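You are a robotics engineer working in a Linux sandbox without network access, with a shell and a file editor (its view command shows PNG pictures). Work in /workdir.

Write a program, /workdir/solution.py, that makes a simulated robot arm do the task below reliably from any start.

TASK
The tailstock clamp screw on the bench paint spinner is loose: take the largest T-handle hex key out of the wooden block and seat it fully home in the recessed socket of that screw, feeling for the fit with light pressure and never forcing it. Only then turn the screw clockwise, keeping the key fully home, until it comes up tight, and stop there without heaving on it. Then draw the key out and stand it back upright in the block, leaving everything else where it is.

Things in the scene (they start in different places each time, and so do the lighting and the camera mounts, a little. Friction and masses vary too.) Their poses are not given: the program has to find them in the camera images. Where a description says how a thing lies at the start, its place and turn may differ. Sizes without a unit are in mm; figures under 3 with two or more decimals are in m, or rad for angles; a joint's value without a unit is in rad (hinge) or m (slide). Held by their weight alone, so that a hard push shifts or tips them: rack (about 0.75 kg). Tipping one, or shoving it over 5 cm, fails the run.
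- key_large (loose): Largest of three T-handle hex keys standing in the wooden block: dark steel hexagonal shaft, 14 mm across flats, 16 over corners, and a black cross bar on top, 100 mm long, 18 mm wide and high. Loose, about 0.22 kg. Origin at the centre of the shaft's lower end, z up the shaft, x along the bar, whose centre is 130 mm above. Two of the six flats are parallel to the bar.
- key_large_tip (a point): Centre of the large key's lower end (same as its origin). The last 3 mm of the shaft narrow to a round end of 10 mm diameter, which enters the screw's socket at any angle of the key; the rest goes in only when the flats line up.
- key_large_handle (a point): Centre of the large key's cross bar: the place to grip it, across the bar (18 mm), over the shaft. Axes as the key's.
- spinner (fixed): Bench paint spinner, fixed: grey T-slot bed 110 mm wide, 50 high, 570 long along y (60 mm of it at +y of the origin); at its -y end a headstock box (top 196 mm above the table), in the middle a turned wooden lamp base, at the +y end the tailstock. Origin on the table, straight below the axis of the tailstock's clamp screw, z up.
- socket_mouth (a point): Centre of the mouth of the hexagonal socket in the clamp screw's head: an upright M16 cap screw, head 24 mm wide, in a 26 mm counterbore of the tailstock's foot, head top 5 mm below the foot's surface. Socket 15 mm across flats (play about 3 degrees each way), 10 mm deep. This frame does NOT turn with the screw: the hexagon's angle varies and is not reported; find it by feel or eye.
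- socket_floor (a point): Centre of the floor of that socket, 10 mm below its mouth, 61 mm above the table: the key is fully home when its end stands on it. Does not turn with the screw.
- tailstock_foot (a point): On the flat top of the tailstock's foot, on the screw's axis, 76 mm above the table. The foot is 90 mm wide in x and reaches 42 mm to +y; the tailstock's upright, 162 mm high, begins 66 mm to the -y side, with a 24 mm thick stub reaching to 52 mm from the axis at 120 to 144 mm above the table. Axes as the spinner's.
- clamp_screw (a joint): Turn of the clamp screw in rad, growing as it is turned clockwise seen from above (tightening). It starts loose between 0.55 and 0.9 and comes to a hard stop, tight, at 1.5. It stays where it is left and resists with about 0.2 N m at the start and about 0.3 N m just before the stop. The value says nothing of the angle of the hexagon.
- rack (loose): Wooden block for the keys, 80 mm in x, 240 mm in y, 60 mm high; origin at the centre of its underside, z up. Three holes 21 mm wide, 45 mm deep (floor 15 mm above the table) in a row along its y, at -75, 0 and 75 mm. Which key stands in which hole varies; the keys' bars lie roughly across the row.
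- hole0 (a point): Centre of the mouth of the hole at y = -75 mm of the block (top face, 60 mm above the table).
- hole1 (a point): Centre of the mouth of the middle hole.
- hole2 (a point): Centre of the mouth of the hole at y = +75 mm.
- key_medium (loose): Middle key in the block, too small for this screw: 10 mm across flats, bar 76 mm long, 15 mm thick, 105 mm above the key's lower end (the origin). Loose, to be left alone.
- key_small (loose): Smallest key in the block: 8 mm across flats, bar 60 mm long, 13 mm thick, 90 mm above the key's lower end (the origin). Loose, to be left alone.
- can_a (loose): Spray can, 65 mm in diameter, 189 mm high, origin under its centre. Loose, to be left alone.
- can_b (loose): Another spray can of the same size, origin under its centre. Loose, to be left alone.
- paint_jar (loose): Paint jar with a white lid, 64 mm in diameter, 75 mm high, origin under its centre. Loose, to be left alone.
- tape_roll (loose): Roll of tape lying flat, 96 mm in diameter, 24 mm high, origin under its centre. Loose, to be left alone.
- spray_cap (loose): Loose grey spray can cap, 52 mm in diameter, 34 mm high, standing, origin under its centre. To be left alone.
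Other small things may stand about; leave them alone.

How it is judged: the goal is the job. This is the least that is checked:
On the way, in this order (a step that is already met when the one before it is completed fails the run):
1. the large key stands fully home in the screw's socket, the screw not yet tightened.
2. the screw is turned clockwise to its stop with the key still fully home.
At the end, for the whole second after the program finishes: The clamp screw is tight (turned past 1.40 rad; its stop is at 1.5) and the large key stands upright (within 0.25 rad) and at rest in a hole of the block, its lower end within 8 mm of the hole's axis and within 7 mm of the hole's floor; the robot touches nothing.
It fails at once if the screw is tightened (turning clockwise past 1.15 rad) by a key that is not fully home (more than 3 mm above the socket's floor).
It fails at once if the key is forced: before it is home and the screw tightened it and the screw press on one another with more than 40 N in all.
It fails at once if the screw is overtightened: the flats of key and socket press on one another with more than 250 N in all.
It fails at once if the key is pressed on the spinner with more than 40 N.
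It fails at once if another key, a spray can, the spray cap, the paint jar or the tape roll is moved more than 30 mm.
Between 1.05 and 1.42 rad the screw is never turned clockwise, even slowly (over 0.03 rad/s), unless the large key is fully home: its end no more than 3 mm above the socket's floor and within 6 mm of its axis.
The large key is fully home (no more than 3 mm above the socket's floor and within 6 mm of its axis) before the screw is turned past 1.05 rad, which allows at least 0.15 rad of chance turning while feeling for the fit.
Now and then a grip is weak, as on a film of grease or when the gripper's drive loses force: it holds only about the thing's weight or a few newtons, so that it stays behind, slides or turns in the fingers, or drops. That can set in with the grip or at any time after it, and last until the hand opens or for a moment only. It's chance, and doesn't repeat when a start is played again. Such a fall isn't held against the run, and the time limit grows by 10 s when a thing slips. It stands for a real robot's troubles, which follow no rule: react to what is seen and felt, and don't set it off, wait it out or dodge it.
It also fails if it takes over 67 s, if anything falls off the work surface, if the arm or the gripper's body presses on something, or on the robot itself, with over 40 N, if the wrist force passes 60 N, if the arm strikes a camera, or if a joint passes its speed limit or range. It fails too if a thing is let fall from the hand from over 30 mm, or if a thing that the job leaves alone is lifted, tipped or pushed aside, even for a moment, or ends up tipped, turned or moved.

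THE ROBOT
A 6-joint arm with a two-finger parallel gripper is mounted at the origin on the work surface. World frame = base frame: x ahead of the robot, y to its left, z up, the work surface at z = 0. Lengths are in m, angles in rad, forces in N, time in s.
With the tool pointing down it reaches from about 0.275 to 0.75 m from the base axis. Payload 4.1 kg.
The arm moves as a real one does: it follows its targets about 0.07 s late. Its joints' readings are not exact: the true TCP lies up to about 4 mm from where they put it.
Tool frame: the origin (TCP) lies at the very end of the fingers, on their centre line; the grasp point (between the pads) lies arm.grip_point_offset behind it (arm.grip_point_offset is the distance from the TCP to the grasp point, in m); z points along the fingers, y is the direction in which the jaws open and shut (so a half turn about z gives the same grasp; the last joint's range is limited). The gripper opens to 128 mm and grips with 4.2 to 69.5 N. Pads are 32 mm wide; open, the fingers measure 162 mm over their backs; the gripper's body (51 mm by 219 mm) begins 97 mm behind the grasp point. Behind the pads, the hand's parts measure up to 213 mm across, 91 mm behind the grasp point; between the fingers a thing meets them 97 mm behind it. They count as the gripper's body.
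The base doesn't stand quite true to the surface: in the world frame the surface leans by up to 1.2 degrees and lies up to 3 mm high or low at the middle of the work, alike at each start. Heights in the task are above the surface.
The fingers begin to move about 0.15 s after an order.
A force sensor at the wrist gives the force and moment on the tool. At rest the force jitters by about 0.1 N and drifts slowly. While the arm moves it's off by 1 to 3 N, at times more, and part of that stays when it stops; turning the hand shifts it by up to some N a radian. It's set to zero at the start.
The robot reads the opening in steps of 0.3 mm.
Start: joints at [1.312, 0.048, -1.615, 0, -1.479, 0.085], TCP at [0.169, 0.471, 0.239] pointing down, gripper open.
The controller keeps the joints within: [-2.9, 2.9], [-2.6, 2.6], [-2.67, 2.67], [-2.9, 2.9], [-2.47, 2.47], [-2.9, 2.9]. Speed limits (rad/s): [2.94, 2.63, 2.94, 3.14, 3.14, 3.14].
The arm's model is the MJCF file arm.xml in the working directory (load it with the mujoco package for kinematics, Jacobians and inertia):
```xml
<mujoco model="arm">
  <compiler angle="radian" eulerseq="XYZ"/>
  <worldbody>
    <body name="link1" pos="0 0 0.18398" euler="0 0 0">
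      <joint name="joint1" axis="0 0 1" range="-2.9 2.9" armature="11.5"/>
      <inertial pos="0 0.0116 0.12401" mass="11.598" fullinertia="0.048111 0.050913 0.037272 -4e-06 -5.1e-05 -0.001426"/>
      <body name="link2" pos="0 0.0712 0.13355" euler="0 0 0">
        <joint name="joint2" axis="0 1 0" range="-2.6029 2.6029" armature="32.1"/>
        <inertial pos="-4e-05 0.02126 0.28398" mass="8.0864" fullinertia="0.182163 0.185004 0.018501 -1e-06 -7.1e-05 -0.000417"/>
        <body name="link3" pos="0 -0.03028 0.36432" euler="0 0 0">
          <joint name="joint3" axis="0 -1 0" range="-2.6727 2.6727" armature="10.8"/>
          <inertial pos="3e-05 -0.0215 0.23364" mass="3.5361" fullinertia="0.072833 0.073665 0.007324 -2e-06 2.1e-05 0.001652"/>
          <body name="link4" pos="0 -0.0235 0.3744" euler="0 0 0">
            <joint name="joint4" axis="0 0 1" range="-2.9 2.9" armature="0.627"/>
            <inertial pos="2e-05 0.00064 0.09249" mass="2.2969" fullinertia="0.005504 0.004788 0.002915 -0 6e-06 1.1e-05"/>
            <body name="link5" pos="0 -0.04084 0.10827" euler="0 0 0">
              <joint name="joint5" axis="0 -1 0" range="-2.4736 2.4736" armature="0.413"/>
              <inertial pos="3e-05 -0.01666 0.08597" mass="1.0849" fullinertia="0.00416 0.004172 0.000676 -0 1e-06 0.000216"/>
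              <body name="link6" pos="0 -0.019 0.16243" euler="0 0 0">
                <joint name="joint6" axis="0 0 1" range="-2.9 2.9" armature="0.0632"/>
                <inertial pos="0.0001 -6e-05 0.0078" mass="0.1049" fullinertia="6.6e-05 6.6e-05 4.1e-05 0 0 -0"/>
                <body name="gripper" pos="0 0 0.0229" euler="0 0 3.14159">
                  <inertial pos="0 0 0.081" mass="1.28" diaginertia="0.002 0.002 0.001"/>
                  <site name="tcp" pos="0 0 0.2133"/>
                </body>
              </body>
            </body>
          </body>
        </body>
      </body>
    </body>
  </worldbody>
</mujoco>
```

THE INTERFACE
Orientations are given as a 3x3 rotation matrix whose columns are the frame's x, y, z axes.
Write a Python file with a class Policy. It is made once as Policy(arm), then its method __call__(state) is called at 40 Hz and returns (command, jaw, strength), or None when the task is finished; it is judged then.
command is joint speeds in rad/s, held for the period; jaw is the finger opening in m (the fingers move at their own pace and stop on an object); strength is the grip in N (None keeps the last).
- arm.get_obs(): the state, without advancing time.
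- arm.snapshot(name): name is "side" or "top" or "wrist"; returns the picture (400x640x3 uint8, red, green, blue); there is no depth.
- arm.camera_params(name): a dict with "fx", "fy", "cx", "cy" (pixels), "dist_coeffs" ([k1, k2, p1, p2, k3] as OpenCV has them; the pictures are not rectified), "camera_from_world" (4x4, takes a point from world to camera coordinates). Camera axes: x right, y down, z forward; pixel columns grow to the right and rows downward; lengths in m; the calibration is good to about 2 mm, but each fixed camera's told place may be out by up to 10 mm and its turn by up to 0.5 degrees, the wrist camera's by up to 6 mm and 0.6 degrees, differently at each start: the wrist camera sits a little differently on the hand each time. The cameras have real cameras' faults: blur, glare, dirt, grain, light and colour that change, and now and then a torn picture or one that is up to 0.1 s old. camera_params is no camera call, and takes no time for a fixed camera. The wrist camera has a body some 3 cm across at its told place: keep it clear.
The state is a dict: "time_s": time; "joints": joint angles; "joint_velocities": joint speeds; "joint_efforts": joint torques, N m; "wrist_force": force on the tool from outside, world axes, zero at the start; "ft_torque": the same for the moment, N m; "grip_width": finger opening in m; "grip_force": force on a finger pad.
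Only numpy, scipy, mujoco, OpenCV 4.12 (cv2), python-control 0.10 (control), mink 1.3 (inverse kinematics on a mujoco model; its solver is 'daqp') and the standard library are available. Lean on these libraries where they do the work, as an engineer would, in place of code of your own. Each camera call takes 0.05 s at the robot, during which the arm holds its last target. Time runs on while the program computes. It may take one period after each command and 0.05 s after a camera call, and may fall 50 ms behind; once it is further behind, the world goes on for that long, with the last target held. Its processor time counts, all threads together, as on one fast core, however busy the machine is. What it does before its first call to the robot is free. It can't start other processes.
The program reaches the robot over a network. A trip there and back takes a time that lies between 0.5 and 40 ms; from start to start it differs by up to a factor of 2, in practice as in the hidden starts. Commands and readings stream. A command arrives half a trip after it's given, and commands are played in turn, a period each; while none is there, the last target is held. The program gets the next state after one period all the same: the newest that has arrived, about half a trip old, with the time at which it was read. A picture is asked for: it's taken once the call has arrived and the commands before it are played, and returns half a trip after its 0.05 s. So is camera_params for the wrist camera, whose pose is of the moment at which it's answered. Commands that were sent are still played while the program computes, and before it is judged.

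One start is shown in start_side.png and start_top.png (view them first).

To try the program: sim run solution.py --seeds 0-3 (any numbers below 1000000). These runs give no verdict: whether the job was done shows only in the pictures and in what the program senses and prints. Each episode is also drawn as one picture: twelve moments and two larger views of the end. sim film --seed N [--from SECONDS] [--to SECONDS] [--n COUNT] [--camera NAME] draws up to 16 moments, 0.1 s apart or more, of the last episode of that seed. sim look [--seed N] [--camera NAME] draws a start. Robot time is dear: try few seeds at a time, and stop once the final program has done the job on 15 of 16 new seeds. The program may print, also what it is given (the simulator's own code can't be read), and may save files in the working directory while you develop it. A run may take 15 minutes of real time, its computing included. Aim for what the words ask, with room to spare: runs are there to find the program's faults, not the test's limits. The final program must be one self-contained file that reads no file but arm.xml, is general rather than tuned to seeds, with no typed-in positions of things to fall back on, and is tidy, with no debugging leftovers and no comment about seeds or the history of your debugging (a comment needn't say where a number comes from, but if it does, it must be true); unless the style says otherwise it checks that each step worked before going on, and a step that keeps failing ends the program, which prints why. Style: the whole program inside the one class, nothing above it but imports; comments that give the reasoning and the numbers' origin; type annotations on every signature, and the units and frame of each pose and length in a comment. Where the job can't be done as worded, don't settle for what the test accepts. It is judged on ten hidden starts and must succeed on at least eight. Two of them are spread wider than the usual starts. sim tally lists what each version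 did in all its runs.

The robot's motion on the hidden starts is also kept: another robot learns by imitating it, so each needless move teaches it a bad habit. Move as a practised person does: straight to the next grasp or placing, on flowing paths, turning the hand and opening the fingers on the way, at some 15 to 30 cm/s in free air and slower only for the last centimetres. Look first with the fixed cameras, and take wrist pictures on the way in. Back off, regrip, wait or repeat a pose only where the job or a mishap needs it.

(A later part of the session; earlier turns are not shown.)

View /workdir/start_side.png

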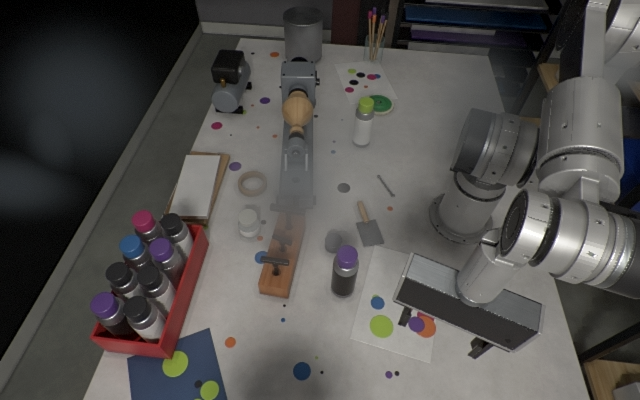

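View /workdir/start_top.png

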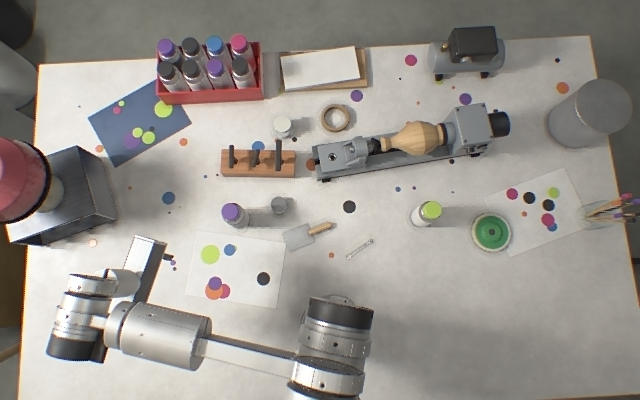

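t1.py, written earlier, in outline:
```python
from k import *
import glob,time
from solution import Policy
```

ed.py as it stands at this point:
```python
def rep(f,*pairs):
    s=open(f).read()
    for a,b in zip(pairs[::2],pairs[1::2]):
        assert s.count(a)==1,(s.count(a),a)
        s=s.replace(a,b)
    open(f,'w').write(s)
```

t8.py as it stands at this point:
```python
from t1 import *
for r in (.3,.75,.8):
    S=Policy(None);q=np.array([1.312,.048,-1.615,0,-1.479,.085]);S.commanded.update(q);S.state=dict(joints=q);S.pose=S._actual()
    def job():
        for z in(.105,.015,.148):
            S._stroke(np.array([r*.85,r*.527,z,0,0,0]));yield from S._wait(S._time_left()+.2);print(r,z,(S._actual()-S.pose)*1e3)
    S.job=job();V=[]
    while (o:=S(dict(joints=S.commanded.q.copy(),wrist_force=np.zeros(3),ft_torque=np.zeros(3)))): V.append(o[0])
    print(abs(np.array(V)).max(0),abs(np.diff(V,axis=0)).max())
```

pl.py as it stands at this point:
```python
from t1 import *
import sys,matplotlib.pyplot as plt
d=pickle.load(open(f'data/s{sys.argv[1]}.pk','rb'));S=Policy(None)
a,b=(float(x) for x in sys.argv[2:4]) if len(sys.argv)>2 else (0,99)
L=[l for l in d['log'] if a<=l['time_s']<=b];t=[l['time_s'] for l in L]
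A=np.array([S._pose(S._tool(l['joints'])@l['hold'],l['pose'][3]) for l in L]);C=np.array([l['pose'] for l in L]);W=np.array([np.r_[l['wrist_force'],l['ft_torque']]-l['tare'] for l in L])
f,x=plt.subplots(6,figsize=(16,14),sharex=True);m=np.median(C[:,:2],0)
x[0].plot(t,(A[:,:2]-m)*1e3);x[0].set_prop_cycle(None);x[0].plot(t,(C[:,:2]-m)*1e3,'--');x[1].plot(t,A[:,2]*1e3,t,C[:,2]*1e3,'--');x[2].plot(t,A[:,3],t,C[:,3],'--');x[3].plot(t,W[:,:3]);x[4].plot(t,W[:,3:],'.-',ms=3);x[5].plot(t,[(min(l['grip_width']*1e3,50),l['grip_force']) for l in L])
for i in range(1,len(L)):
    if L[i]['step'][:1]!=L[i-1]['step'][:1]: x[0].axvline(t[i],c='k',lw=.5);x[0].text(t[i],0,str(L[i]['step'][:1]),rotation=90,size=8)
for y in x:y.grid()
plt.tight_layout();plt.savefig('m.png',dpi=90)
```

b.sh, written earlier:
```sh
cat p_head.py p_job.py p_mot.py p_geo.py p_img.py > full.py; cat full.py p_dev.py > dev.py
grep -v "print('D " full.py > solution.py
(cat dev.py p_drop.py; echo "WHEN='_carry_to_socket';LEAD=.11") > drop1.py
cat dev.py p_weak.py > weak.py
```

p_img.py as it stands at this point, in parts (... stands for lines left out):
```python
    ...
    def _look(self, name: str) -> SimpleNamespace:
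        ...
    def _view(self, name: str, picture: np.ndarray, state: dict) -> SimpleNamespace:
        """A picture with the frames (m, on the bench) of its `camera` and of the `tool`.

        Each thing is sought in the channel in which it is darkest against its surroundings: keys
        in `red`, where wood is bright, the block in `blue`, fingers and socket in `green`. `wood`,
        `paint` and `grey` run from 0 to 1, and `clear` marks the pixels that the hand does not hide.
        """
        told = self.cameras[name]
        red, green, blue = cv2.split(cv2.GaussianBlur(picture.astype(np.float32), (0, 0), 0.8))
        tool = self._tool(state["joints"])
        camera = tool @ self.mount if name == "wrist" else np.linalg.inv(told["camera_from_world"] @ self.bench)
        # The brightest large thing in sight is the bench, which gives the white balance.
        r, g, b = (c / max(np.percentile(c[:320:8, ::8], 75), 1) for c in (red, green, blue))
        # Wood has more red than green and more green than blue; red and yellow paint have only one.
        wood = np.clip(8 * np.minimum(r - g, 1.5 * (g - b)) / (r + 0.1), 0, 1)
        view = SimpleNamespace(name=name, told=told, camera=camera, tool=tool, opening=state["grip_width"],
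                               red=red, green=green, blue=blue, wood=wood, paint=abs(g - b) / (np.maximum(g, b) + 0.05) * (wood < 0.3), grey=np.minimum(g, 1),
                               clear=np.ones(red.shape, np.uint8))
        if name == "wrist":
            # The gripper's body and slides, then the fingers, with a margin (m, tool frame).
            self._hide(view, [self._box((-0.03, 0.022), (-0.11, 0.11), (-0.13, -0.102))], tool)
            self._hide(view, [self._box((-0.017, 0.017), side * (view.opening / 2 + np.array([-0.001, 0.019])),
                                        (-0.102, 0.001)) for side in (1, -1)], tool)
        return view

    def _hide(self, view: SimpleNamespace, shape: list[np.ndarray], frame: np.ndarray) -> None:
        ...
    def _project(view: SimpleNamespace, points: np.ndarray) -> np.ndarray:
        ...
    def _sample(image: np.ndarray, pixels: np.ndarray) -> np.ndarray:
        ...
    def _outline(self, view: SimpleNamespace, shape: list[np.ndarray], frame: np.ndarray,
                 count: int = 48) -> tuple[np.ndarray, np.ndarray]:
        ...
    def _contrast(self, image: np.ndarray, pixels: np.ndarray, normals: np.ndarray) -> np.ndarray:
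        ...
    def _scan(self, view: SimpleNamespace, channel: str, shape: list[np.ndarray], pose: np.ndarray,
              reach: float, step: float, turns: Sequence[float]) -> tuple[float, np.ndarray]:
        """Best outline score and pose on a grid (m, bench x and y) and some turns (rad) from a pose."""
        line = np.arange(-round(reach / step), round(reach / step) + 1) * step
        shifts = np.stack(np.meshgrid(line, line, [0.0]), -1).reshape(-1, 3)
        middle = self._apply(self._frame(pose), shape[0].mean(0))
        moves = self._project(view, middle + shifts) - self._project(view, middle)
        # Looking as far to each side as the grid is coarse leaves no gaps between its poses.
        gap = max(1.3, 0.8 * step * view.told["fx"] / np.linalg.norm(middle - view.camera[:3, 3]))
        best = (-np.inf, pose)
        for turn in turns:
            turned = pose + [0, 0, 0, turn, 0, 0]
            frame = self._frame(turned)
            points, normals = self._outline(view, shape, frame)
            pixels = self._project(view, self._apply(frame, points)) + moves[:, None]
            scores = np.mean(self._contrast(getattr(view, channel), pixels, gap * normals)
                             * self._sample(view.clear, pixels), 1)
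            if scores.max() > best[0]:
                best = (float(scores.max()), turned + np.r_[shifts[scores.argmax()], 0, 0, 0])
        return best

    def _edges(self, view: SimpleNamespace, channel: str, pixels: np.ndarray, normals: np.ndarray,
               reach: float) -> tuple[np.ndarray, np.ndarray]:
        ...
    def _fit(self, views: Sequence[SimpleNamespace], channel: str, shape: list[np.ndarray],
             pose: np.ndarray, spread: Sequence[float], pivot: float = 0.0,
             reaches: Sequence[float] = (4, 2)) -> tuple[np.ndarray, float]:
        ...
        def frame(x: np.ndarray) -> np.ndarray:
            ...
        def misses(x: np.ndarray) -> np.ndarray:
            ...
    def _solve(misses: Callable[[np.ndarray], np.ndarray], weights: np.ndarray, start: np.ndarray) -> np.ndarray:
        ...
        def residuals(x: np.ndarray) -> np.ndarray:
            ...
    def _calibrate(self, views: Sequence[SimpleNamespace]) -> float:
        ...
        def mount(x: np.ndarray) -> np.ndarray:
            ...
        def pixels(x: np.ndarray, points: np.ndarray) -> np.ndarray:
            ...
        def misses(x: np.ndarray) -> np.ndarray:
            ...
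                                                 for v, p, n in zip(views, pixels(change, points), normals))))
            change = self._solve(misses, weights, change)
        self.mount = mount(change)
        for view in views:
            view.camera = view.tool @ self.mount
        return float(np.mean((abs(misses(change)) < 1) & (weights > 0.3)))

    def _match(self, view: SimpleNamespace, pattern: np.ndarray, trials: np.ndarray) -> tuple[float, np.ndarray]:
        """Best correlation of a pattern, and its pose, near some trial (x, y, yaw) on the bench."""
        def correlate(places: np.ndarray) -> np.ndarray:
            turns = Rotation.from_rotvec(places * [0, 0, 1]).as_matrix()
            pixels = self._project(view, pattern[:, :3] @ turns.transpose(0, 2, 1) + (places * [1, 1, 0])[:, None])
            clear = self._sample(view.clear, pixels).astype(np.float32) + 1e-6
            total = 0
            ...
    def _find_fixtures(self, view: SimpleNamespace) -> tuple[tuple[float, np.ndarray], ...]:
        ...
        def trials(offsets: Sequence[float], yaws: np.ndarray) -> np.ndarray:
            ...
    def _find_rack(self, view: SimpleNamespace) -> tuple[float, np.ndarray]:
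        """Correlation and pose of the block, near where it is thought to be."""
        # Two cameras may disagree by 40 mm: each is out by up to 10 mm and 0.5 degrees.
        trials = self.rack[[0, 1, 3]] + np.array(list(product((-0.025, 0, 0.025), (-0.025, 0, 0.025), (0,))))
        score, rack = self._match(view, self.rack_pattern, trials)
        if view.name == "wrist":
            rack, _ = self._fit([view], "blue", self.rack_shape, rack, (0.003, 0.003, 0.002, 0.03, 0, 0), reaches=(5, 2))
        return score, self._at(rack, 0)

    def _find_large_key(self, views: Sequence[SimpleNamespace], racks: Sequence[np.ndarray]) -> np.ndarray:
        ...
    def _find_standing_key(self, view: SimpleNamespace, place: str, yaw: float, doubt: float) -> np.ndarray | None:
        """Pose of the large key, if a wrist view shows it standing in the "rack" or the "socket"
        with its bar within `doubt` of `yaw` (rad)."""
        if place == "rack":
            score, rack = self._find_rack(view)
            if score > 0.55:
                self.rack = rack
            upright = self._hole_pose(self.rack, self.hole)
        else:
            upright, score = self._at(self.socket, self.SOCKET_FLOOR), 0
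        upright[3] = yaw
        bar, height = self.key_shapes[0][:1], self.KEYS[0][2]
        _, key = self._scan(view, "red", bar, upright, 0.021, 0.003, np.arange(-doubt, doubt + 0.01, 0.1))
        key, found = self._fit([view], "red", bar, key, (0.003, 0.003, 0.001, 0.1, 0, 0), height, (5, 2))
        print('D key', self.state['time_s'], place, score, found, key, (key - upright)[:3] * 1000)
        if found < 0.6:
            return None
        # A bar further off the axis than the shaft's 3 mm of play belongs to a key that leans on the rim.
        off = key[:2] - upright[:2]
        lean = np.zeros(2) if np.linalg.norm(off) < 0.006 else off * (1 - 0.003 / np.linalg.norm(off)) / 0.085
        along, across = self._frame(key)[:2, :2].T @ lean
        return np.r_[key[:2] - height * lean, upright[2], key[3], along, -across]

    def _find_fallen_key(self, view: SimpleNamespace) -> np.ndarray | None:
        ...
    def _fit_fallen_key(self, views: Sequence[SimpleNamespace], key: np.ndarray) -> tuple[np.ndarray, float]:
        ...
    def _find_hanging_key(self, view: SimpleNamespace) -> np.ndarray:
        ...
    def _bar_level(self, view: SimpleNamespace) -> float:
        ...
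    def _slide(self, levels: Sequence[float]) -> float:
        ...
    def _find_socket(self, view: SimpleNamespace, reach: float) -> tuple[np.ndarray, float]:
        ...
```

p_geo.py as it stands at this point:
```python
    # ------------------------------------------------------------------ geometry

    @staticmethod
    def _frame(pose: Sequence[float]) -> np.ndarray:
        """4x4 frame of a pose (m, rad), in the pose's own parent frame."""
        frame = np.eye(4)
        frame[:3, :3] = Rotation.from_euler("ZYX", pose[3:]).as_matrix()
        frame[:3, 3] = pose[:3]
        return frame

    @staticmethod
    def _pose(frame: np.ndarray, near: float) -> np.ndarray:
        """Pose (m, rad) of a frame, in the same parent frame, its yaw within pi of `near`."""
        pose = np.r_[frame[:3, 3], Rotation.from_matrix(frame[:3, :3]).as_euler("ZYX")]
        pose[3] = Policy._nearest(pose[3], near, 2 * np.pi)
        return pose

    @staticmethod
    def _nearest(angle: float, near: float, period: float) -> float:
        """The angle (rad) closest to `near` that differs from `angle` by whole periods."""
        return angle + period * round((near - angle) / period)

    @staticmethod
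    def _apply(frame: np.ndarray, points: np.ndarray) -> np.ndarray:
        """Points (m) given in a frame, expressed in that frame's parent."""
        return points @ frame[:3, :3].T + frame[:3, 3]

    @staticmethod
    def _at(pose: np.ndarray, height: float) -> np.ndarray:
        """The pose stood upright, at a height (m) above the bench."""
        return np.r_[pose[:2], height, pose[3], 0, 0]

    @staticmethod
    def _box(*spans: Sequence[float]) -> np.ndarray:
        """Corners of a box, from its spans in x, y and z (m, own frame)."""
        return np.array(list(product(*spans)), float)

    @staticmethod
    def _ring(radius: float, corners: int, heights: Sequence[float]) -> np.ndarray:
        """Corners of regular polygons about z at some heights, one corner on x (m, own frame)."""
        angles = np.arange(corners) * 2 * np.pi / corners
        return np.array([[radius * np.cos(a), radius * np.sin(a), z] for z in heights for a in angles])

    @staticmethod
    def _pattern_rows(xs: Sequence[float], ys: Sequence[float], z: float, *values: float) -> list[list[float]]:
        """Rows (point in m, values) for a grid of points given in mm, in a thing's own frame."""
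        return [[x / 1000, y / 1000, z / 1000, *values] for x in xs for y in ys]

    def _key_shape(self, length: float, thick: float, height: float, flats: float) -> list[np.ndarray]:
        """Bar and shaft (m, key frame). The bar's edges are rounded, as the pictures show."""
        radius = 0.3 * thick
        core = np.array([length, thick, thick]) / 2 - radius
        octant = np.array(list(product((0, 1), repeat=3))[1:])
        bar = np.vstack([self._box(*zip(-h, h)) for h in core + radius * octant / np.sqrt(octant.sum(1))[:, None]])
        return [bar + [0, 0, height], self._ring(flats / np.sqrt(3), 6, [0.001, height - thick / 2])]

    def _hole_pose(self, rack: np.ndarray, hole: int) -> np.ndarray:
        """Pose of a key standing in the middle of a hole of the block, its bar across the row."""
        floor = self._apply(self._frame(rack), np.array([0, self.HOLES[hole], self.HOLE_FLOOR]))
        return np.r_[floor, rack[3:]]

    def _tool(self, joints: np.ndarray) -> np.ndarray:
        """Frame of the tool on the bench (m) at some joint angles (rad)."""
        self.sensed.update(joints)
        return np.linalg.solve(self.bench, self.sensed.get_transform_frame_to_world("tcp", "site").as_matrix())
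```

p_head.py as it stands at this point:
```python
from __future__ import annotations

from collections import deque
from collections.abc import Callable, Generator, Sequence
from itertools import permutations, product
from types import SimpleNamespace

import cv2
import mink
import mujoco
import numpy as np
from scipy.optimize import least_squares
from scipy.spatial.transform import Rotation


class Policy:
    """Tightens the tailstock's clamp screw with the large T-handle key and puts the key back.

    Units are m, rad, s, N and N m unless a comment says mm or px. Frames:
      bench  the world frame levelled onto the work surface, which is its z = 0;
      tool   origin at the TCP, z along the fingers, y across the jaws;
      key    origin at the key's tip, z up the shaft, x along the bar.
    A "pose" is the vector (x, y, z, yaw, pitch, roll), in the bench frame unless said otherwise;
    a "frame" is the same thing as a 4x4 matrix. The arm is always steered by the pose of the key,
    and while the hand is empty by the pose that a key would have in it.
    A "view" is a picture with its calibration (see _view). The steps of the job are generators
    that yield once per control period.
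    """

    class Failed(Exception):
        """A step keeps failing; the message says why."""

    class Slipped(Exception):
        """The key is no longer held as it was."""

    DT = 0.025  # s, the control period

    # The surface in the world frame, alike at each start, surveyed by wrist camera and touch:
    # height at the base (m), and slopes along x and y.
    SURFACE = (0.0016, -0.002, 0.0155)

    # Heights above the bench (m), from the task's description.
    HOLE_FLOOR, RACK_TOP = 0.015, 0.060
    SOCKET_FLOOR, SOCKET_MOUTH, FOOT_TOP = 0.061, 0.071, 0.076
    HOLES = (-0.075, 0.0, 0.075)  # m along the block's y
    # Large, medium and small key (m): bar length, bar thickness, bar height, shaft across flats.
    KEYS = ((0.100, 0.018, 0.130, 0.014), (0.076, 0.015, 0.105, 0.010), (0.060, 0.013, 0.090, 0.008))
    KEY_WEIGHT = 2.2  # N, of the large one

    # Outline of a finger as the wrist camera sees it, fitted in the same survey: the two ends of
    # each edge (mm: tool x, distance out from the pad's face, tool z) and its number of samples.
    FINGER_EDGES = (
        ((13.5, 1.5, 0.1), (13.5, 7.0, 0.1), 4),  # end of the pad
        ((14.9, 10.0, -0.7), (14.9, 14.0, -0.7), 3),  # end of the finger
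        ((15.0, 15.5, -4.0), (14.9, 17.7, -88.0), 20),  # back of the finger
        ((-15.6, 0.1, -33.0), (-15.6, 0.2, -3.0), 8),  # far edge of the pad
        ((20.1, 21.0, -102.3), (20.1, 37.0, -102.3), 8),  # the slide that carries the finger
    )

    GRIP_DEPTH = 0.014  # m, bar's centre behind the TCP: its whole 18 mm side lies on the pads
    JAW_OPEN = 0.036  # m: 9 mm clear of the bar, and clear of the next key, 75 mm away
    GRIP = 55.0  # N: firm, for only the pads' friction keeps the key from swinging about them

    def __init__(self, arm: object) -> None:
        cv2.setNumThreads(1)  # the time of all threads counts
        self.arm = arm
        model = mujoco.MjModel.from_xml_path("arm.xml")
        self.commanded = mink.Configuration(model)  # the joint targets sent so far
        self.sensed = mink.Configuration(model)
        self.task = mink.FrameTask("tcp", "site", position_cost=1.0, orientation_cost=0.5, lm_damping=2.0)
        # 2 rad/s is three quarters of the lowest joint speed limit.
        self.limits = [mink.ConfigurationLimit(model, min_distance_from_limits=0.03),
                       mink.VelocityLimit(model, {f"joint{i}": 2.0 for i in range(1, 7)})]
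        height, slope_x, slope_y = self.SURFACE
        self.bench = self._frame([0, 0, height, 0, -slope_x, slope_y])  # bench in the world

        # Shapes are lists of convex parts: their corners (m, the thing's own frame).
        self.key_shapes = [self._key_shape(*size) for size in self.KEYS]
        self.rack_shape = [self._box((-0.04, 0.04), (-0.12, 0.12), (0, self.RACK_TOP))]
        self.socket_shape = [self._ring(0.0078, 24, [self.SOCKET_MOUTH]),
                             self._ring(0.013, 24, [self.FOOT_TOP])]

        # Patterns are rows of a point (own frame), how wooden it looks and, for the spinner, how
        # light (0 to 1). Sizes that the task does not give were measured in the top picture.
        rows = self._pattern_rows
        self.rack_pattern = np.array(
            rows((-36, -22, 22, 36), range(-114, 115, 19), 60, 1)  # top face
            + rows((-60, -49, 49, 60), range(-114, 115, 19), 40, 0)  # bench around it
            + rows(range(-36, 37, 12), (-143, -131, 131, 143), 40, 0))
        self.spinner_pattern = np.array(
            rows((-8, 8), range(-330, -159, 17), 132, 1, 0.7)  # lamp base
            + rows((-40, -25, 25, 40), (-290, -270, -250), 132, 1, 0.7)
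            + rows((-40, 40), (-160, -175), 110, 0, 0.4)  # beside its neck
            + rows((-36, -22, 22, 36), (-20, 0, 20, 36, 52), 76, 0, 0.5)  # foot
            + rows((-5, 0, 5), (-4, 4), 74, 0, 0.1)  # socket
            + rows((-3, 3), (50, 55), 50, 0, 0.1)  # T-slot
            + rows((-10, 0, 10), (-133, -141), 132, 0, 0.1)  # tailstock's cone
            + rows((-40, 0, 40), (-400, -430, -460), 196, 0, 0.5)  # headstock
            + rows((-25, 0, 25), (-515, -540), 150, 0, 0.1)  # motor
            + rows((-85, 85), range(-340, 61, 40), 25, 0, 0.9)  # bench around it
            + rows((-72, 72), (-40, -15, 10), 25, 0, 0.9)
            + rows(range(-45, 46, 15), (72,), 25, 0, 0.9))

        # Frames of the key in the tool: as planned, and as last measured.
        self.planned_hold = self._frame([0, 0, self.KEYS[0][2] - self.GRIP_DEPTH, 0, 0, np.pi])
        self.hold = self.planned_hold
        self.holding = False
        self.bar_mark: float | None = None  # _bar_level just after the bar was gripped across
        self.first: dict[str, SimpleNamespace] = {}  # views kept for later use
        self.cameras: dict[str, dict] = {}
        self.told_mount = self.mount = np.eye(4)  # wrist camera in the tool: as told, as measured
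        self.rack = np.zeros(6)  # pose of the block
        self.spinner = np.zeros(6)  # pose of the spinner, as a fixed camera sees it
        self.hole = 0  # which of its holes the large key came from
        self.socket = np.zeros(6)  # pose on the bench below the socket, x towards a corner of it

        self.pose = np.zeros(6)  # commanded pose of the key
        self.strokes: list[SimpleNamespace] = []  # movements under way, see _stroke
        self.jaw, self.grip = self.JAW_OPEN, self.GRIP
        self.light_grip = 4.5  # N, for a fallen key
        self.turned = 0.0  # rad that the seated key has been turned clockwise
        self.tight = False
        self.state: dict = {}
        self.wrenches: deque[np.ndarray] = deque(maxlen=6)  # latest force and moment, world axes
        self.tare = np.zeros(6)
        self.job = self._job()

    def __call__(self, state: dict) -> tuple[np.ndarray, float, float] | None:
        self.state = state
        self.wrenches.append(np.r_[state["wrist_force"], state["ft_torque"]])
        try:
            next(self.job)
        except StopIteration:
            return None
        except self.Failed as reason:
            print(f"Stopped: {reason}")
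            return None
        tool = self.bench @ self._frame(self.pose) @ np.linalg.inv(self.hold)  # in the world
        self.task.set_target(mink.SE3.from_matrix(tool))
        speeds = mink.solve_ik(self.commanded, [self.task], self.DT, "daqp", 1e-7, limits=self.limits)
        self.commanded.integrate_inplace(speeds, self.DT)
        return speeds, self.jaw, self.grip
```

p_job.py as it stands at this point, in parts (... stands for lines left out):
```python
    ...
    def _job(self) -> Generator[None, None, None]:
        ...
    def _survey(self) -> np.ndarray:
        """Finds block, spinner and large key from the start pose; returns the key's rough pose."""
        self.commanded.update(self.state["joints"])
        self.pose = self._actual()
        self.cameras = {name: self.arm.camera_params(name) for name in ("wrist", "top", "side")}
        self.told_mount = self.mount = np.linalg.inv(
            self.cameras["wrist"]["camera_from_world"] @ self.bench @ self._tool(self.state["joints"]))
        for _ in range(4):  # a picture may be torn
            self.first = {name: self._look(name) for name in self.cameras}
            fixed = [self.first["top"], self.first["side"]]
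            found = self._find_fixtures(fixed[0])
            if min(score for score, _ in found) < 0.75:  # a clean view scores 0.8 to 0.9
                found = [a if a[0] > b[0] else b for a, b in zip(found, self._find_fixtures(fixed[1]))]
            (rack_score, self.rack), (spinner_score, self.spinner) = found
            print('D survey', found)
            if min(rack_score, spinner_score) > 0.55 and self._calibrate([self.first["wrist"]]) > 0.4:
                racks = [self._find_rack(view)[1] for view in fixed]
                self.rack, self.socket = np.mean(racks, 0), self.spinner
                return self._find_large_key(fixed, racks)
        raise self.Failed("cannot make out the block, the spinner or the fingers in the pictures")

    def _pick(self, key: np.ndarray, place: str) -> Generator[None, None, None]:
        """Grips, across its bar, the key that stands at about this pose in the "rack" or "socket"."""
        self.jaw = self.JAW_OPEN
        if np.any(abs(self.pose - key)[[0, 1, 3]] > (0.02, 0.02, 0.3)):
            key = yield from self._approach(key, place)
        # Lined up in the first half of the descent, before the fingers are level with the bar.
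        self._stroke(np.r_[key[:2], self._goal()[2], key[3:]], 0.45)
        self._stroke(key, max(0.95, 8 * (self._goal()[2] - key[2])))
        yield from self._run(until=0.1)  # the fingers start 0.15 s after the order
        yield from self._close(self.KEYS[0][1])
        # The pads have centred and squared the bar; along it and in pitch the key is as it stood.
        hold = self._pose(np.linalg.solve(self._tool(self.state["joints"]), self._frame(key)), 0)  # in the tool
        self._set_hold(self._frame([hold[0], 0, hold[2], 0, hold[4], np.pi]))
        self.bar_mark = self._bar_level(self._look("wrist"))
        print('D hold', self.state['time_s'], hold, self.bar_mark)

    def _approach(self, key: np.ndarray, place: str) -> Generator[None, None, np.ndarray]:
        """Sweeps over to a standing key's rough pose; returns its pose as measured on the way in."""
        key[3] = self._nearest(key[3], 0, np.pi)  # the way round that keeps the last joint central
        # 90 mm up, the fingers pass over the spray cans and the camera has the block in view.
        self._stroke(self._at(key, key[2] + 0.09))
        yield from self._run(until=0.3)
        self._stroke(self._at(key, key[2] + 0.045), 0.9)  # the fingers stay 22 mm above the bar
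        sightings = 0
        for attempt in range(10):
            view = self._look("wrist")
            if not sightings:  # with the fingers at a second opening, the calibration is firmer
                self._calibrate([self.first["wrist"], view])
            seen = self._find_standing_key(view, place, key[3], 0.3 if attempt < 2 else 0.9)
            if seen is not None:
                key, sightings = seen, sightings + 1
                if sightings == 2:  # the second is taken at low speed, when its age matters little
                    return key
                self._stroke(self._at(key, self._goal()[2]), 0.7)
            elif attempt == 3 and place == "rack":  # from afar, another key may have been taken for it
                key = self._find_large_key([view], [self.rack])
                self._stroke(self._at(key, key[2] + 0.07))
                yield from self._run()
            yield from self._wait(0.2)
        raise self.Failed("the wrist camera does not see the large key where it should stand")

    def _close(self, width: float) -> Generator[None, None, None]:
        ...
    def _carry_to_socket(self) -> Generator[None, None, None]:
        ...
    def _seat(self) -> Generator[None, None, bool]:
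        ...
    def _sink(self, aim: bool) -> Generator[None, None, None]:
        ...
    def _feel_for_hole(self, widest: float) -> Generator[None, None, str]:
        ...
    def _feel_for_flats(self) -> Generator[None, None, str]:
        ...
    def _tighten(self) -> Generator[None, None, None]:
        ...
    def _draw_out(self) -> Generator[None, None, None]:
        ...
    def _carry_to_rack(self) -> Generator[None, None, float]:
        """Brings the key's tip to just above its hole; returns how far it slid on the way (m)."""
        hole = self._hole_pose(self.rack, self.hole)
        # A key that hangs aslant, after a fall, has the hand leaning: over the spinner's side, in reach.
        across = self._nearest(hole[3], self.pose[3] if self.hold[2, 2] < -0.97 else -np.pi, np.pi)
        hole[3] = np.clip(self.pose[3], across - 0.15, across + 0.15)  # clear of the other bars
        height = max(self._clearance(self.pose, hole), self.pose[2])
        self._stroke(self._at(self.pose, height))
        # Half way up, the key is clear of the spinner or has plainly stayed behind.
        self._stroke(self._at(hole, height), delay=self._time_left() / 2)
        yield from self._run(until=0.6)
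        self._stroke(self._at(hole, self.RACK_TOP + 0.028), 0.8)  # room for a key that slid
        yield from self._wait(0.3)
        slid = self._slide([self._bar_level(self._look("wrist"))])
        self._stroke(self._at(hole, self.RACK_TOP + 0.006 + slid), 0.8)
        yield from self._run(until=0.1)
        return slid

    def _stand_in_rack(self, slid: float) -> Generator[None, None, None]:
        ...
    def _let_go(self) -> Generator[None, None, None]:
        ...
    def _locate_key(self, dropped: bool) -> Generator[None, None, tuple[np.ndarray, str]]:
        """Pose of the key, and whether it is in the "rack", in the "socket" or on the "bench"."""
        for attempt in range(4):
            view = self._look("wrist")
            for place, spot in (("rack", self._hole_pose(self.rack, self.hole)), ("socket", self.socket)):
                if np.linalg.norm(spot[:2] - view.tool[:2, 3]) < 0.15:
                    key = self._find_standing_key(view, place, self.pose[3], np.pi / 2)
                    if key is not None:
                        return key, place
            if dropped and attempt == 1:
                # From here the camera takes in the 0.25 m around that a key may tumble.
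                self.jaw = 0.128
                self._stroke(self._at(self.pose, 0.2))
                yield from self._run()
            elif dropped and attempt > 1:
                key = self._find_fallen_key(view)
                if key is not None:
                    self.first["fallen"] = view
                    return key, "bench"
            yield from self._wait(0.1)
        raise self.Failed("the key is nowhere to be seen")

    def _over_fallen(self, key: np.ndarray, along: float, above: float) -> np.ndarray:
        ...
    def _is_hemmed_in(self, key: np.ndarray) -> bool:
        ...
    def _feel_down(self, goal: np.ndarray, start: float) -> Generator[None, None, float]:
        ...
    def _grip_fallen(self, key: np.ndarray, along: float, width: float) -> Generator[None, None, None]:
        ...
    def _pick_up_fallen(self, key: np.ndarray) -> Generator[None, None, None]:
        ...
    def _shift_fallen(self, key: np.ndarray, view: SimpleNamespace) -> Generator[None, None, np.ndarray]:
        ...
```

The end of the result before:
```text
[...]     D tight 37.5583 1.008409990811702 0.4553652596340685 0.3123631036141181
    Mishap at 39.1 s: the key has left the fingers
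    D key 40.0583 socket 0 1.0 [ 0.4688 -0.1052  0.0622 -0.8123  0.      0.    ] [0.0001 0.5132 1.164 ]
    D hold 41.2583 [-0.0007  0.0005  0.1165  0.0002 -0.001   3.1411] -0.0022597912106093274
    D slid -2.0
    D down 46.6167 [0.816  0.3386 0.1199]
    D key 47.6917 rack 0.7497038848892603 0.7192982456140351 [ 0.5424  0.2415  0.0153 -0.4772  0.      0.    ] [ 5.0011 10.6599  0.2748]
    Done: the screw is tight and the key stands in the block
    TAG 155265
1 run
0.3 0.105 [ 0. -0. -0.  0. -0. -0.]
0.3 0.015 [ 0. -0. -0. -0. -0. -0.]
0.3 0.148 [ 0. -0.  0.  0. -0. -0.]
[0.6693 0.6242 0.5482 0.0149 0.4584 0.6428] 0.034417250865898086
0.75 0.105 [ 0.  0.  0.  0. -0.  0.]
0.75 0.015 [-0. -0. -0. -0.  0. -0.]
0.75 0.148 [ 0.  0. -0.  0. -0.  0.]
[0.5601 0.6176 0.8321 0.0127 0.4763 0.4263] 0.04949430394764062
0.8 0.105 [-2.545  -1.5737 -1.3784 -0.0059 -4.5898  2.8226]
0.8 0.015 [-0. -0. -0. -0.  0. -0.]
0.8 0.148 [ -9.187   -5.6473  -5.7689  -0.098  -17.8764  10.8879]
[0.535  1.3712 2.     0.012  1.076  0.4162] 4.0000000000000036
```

```bash
cd /workdir; cat > t9.py <<'E'
from t1 import *
import sys,glob
S=Policy(None);V=[]
for s in sys.argv[1:]:
    d=pickle.load(open(f'data/s{s}.pk','rb'));S.cameras=d['cams'];S.mount=d['mount'];S.hole=d['hole']
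    for p in d['pics'][3:6]+d['pics'][-1:]:
        v=S._view(p['n'],p['im'],p['o0']);S.rack=d['pics'][3]['rack'];t=time.process_time();q,r=S._find_rack(v);t=time.process_time()-t
        k=d['pics'][5];tip=(S._tool(k['o0']['joints'])@k['hold'])[:2,3]
        print(s,round(q,2),((S._hole_pose(r,S.hole)[:2]-tip)*1e3).round(1),round(r[3],3),round(t,3),end=' | ')
        if s==sys.argv[1]:
            im=p['im'].copy();draw(S,im,v,S.rack_shape,r,1);V.append(np.hstack([im,np.dstack([v.wood*255]*3).astype('u1'),np.dstack([v.blue]*3).astype('u1')])[:330])
    print()
cv2.imwrite('m.png',np.vstack(V)[...,::-1])
E
OMP_NUM_THREADS=1 python t9.py 9 0 1 2 4 8
```

View /workdir/m.png

```text
9 0.74 [0.6 3.7] -0.301 0.013 | 9 0.73 [0.6 3.1] -0.298 0.014 | 9 0.68 [2.7 9.9] -0.298 0.013 | 9 0.75 [-2.4 12.9] -0.33 0.014 | 
0 0.82 [0.5 0.2] 0.208 0.013 | 0 0.83 [0.6 0.5] 0.211 0.014 | 0 0.78 [1.  1.7] 0.211 0.016 | 0 0.78 [0.1 0.6] 0.205 0.013 | 
1 0.84 [-2.4 -1.4] -0.106 0.02 | 1 0.83 [-1.2 -1.4] -0.106 0.014 | 1 0.75 [-0.8 -1.4] -0.106 0.014 | 1 0.8 [-1.2 -1.6] -0.105 0.013 | 
2 0.78 [0.9 0.3] -0.044 0.013 | 2 0.77 [1.  0.6] -0.042 0.013 | 2 0.71 [1.4 0.7] -0.042 0.012 | 2 0.78 [0.8 0.9] -0.042 0.012 | 
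4 0.83 [-0.3 -0.5] -0.047 0.013 | 4 0.83 [-0.3 -0.4] -0.042 0.015 | 4 0.77 [2.4 1.4] -0.02 0.015 | 4 0.76 [-0.4  0.7] -0.046 0.017 | 
8 0.79 [-0.2 -1.1] -0.187 0.013 | 8 0.77 [ 0.1 -1.6] -0.189 0.013 | 8 0.7 [ 0.4 -1.5] -0.192 0.014 | 8 0.7 [ 2.6 -2. ] -0.174 0.013 |
```

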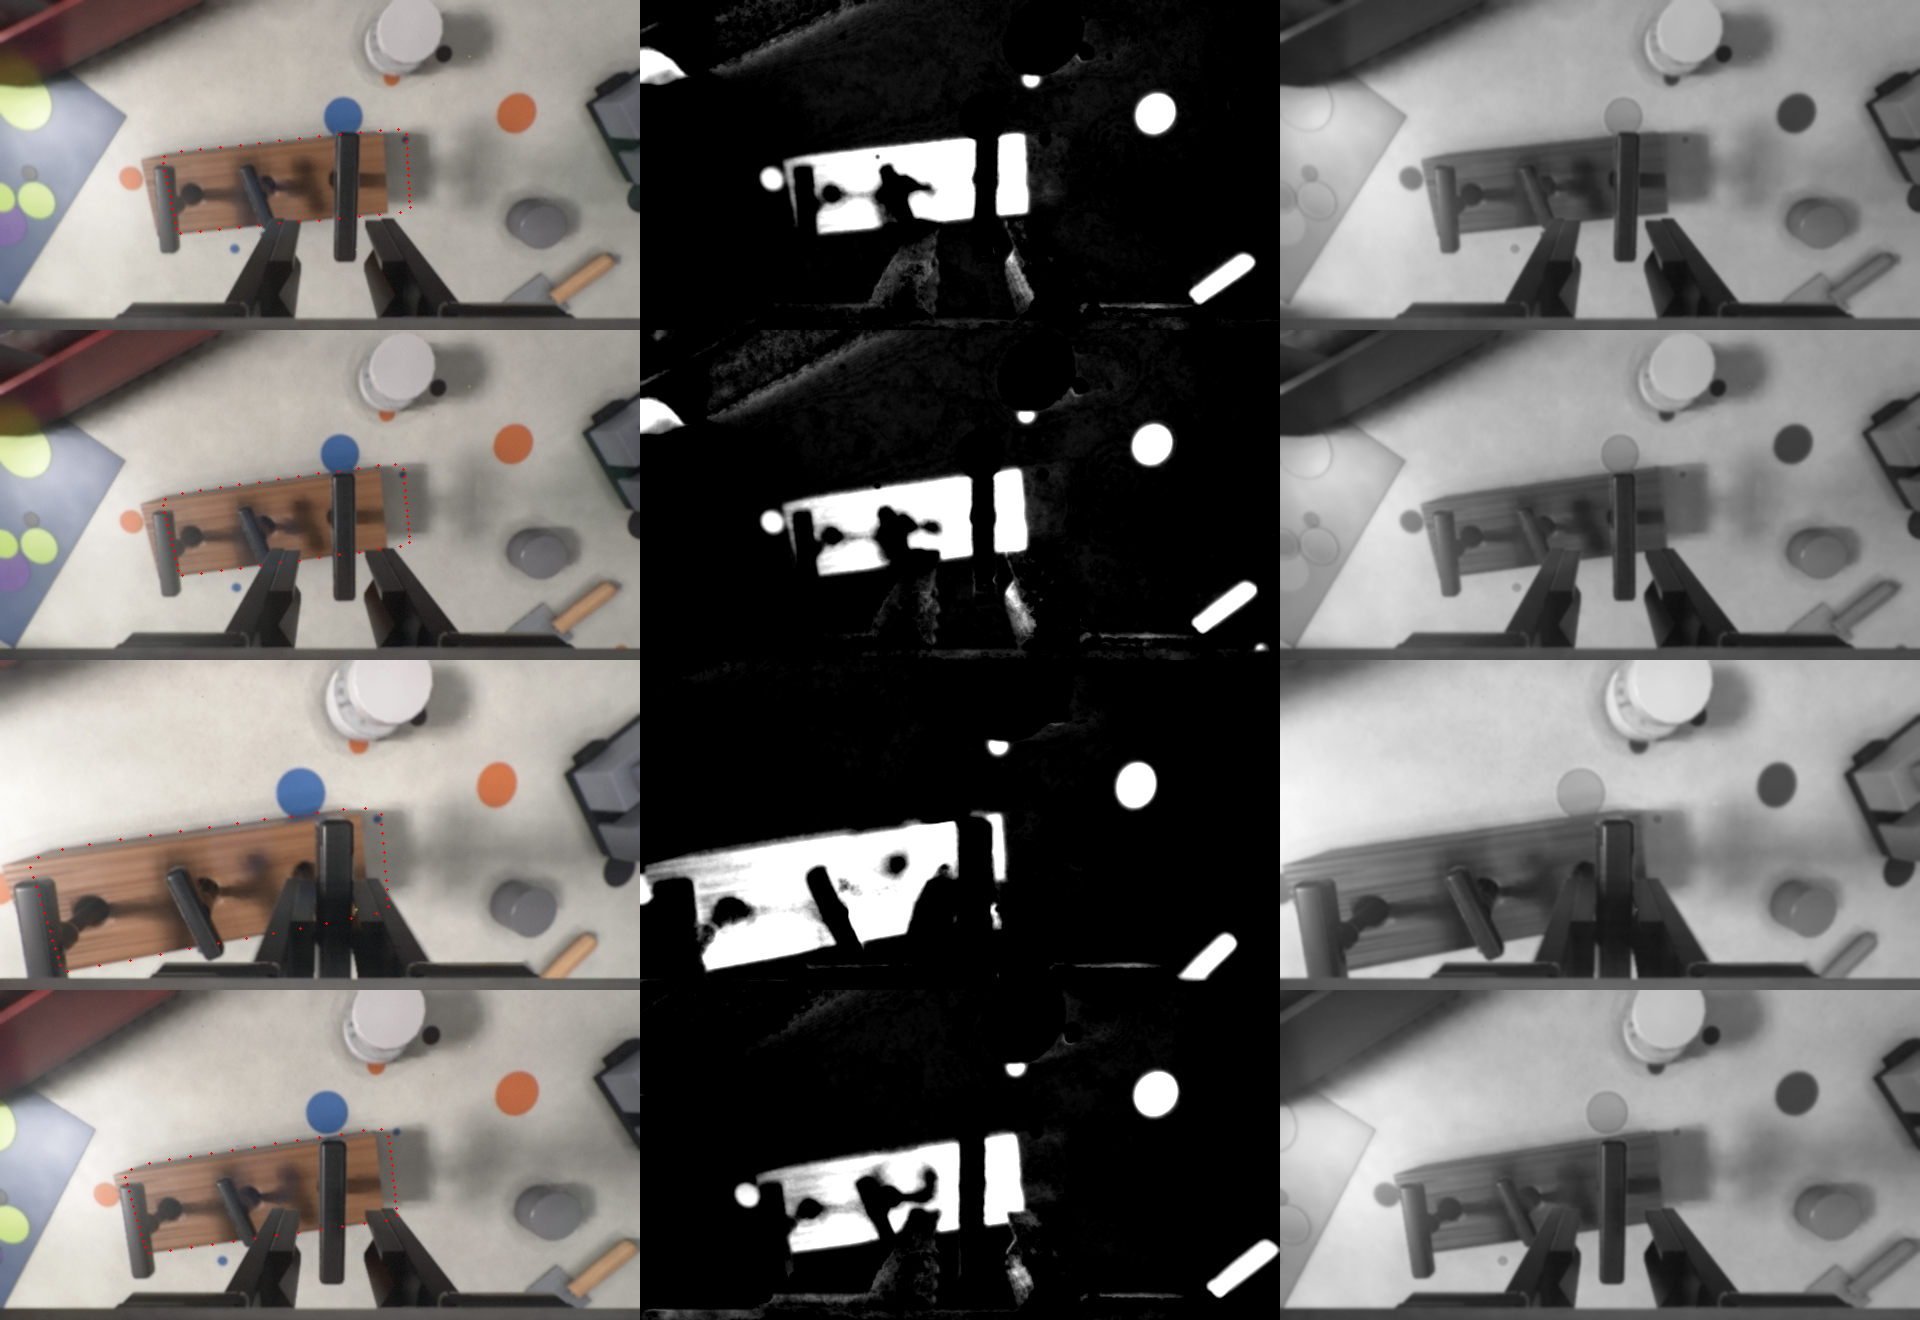

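```bash
cd /workdir; python - <<'E'
from ed import rep
rep('p_img.py','''-> tuple[float, np.ndarray]:
        """Correlation and pose of the block, near''','''-> np.ndarray:
        """Pose of the block as one view has it, near''','''        score, rack = self._match(view, self.rack_pattern, trials)
        if view.name == "wrist":
            rack, _ = self._fit([view], "blue", self.rack_shape, rack, (0.003, 0.003, 0.002, 0.03, 0, 0), reaches=(5, 2))
        return score, self._at(rack, 0)
''','''        return self._match(view, self.rack_pattern, trials)[1]
''','''        if place == "rack":
            score, rack = self._find_rack(view)
            if score > 0.55:
                self.rack = rack
            upright = self._hole_pose(self.rack, self.hole)
        else:
            upright, score = self._at(self.socket, self.SOCKET_FLOOR), 0
''','''        upright = self._upright_in(place)
''',"place, score, found","place, found",'''        _, key = self._scan(view, "red", bar, upright, 0.021,''','''        # At first the fixed cameras' error has to be covered, later only the key's lean.
        reach = 0.039 if self.untouched else 0.024
        _, key = self._scan(view, "red", bar, upright, reach,''',
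"lean = np.zeros(2) if np.linalg.norm(off) < 0.006 else off * (1 - 0.003 / np.linalg.norm(off)) / 0.085","""lean = np.zeros(2)
        if not self.untouched and np.linalg.norm(off) > 0.006:
            lean = off * (1 - 0.003 / np.linalg.norm(off)) / 0.085  # the bar is 85 mm above the rim""",
"name=name, ","",", blue=blue","",'''where wood is bright, the block in `blue`, fingers and socket in `green`. `wood`,
        `paint` and `grey` run from 0 to 1, and `clear` marks the pixels that the hand does not hide.''','''where wood is bright, fingers and socket in `green`. `wood`, `paint` and `grey` run
        from 0 to 1, and `clear` marks the pixels that the hand does not hide.''')
rep('p_head.py',"        self.rack_shape = [self._box((-0.04, 0.04), (-0.12, 0.12), (0, self.RACK_TOP))]\n","","        self.tight = False\n","        self.tight = False\n        self.untouched = True  # the key still stands as it did at the start\n","lm_damping=2.0","lm_damping=20.0")
rep('p_geo.py',"    def _tool(",'''    def _upright_in(self, place: str) -> np.ndarray:
        """Pose of the large key standing in its hole of the "rack" or in the "socket"."""
        return self._hole_pose(self.rack, self.hole) if place == "rack" else self._at(self.socket, self.SOCKET_FLOOR)

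    def _tool(''')
rep('p_job.py','''            for place, spot in (("rack", self._hole_pose(self.rack, self.hole)), ("socket", self.socket)):
                if np.linalg.norm(spot[:2] - view''','''            for place in ("rack", "socket"):
                if np.linalg.norm(self._upright_in(place)[:2] - view''',
"        if np.any(abs(self.pose - key)","        if self.untouched or np.any(abs(self.pose - key)",
"        # Lined up in the first","""        if self.untouched:  # the key marks its hole far better than the block's half-hidden outline
            self.rack[:2] += (key - self._upright_in("rack"))[:2]
            self.untouched = False
        # Lined up in the first""","self._find_rack(view)[1]","self._find_rack(view)","                key = self._find_large_key([view], [self.rack])","                self.rack = self._find_rack(view)\n                key = self._find_large_key([view], [self.rack])",'attempt == 3 and place == "rack":','attempt == 3 and self.untouched:',"        hole = self._hole_pose(self.rack, self.hole)\n","        hole = self._upright_in(\"rack\")\n")
E
sh b.sh; python t8.py; python pl.py 9 28 39.5
```

View /workdir/m.png

```text
0.3 0.105 [ 0. -0.  0.  0. -0. -0.]
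0.3 0.015 [ 0. -0. -0. -0. -0. -0.]
0.3 0.148 [ 0.  0. -0.  0. -0.  0.]
[0.6674 0.6226 0.546  0.0153 0.4583 0.6421] 0.034565232169697924
0.75 0.105 [ 0.  0.  0.  0. -0.  0.]
0.75 0.015 [-0. -0. -0. -0.  0. -0.]
0.75 0.148 [ 0.  0. -0.  0. -0.  0.]
[0.5601 0.6179 0.8342 0.0125 0.4756 0.4262] 0.050112820308387374
0.8 0.105 [-2.4418 -1.4948 -1.3395 -0.007  -4.7888  2.9331]
0.8 0.015 [-0. -0.  0. -0.  0. -0.]
0.8 0.148 [ -9.1036  -5.573   -5.735   -0.0993 -18.004   11.0286]
[0.535  1.159  2.     0.0119 1.111  0.4161] 2.202001634618963
```

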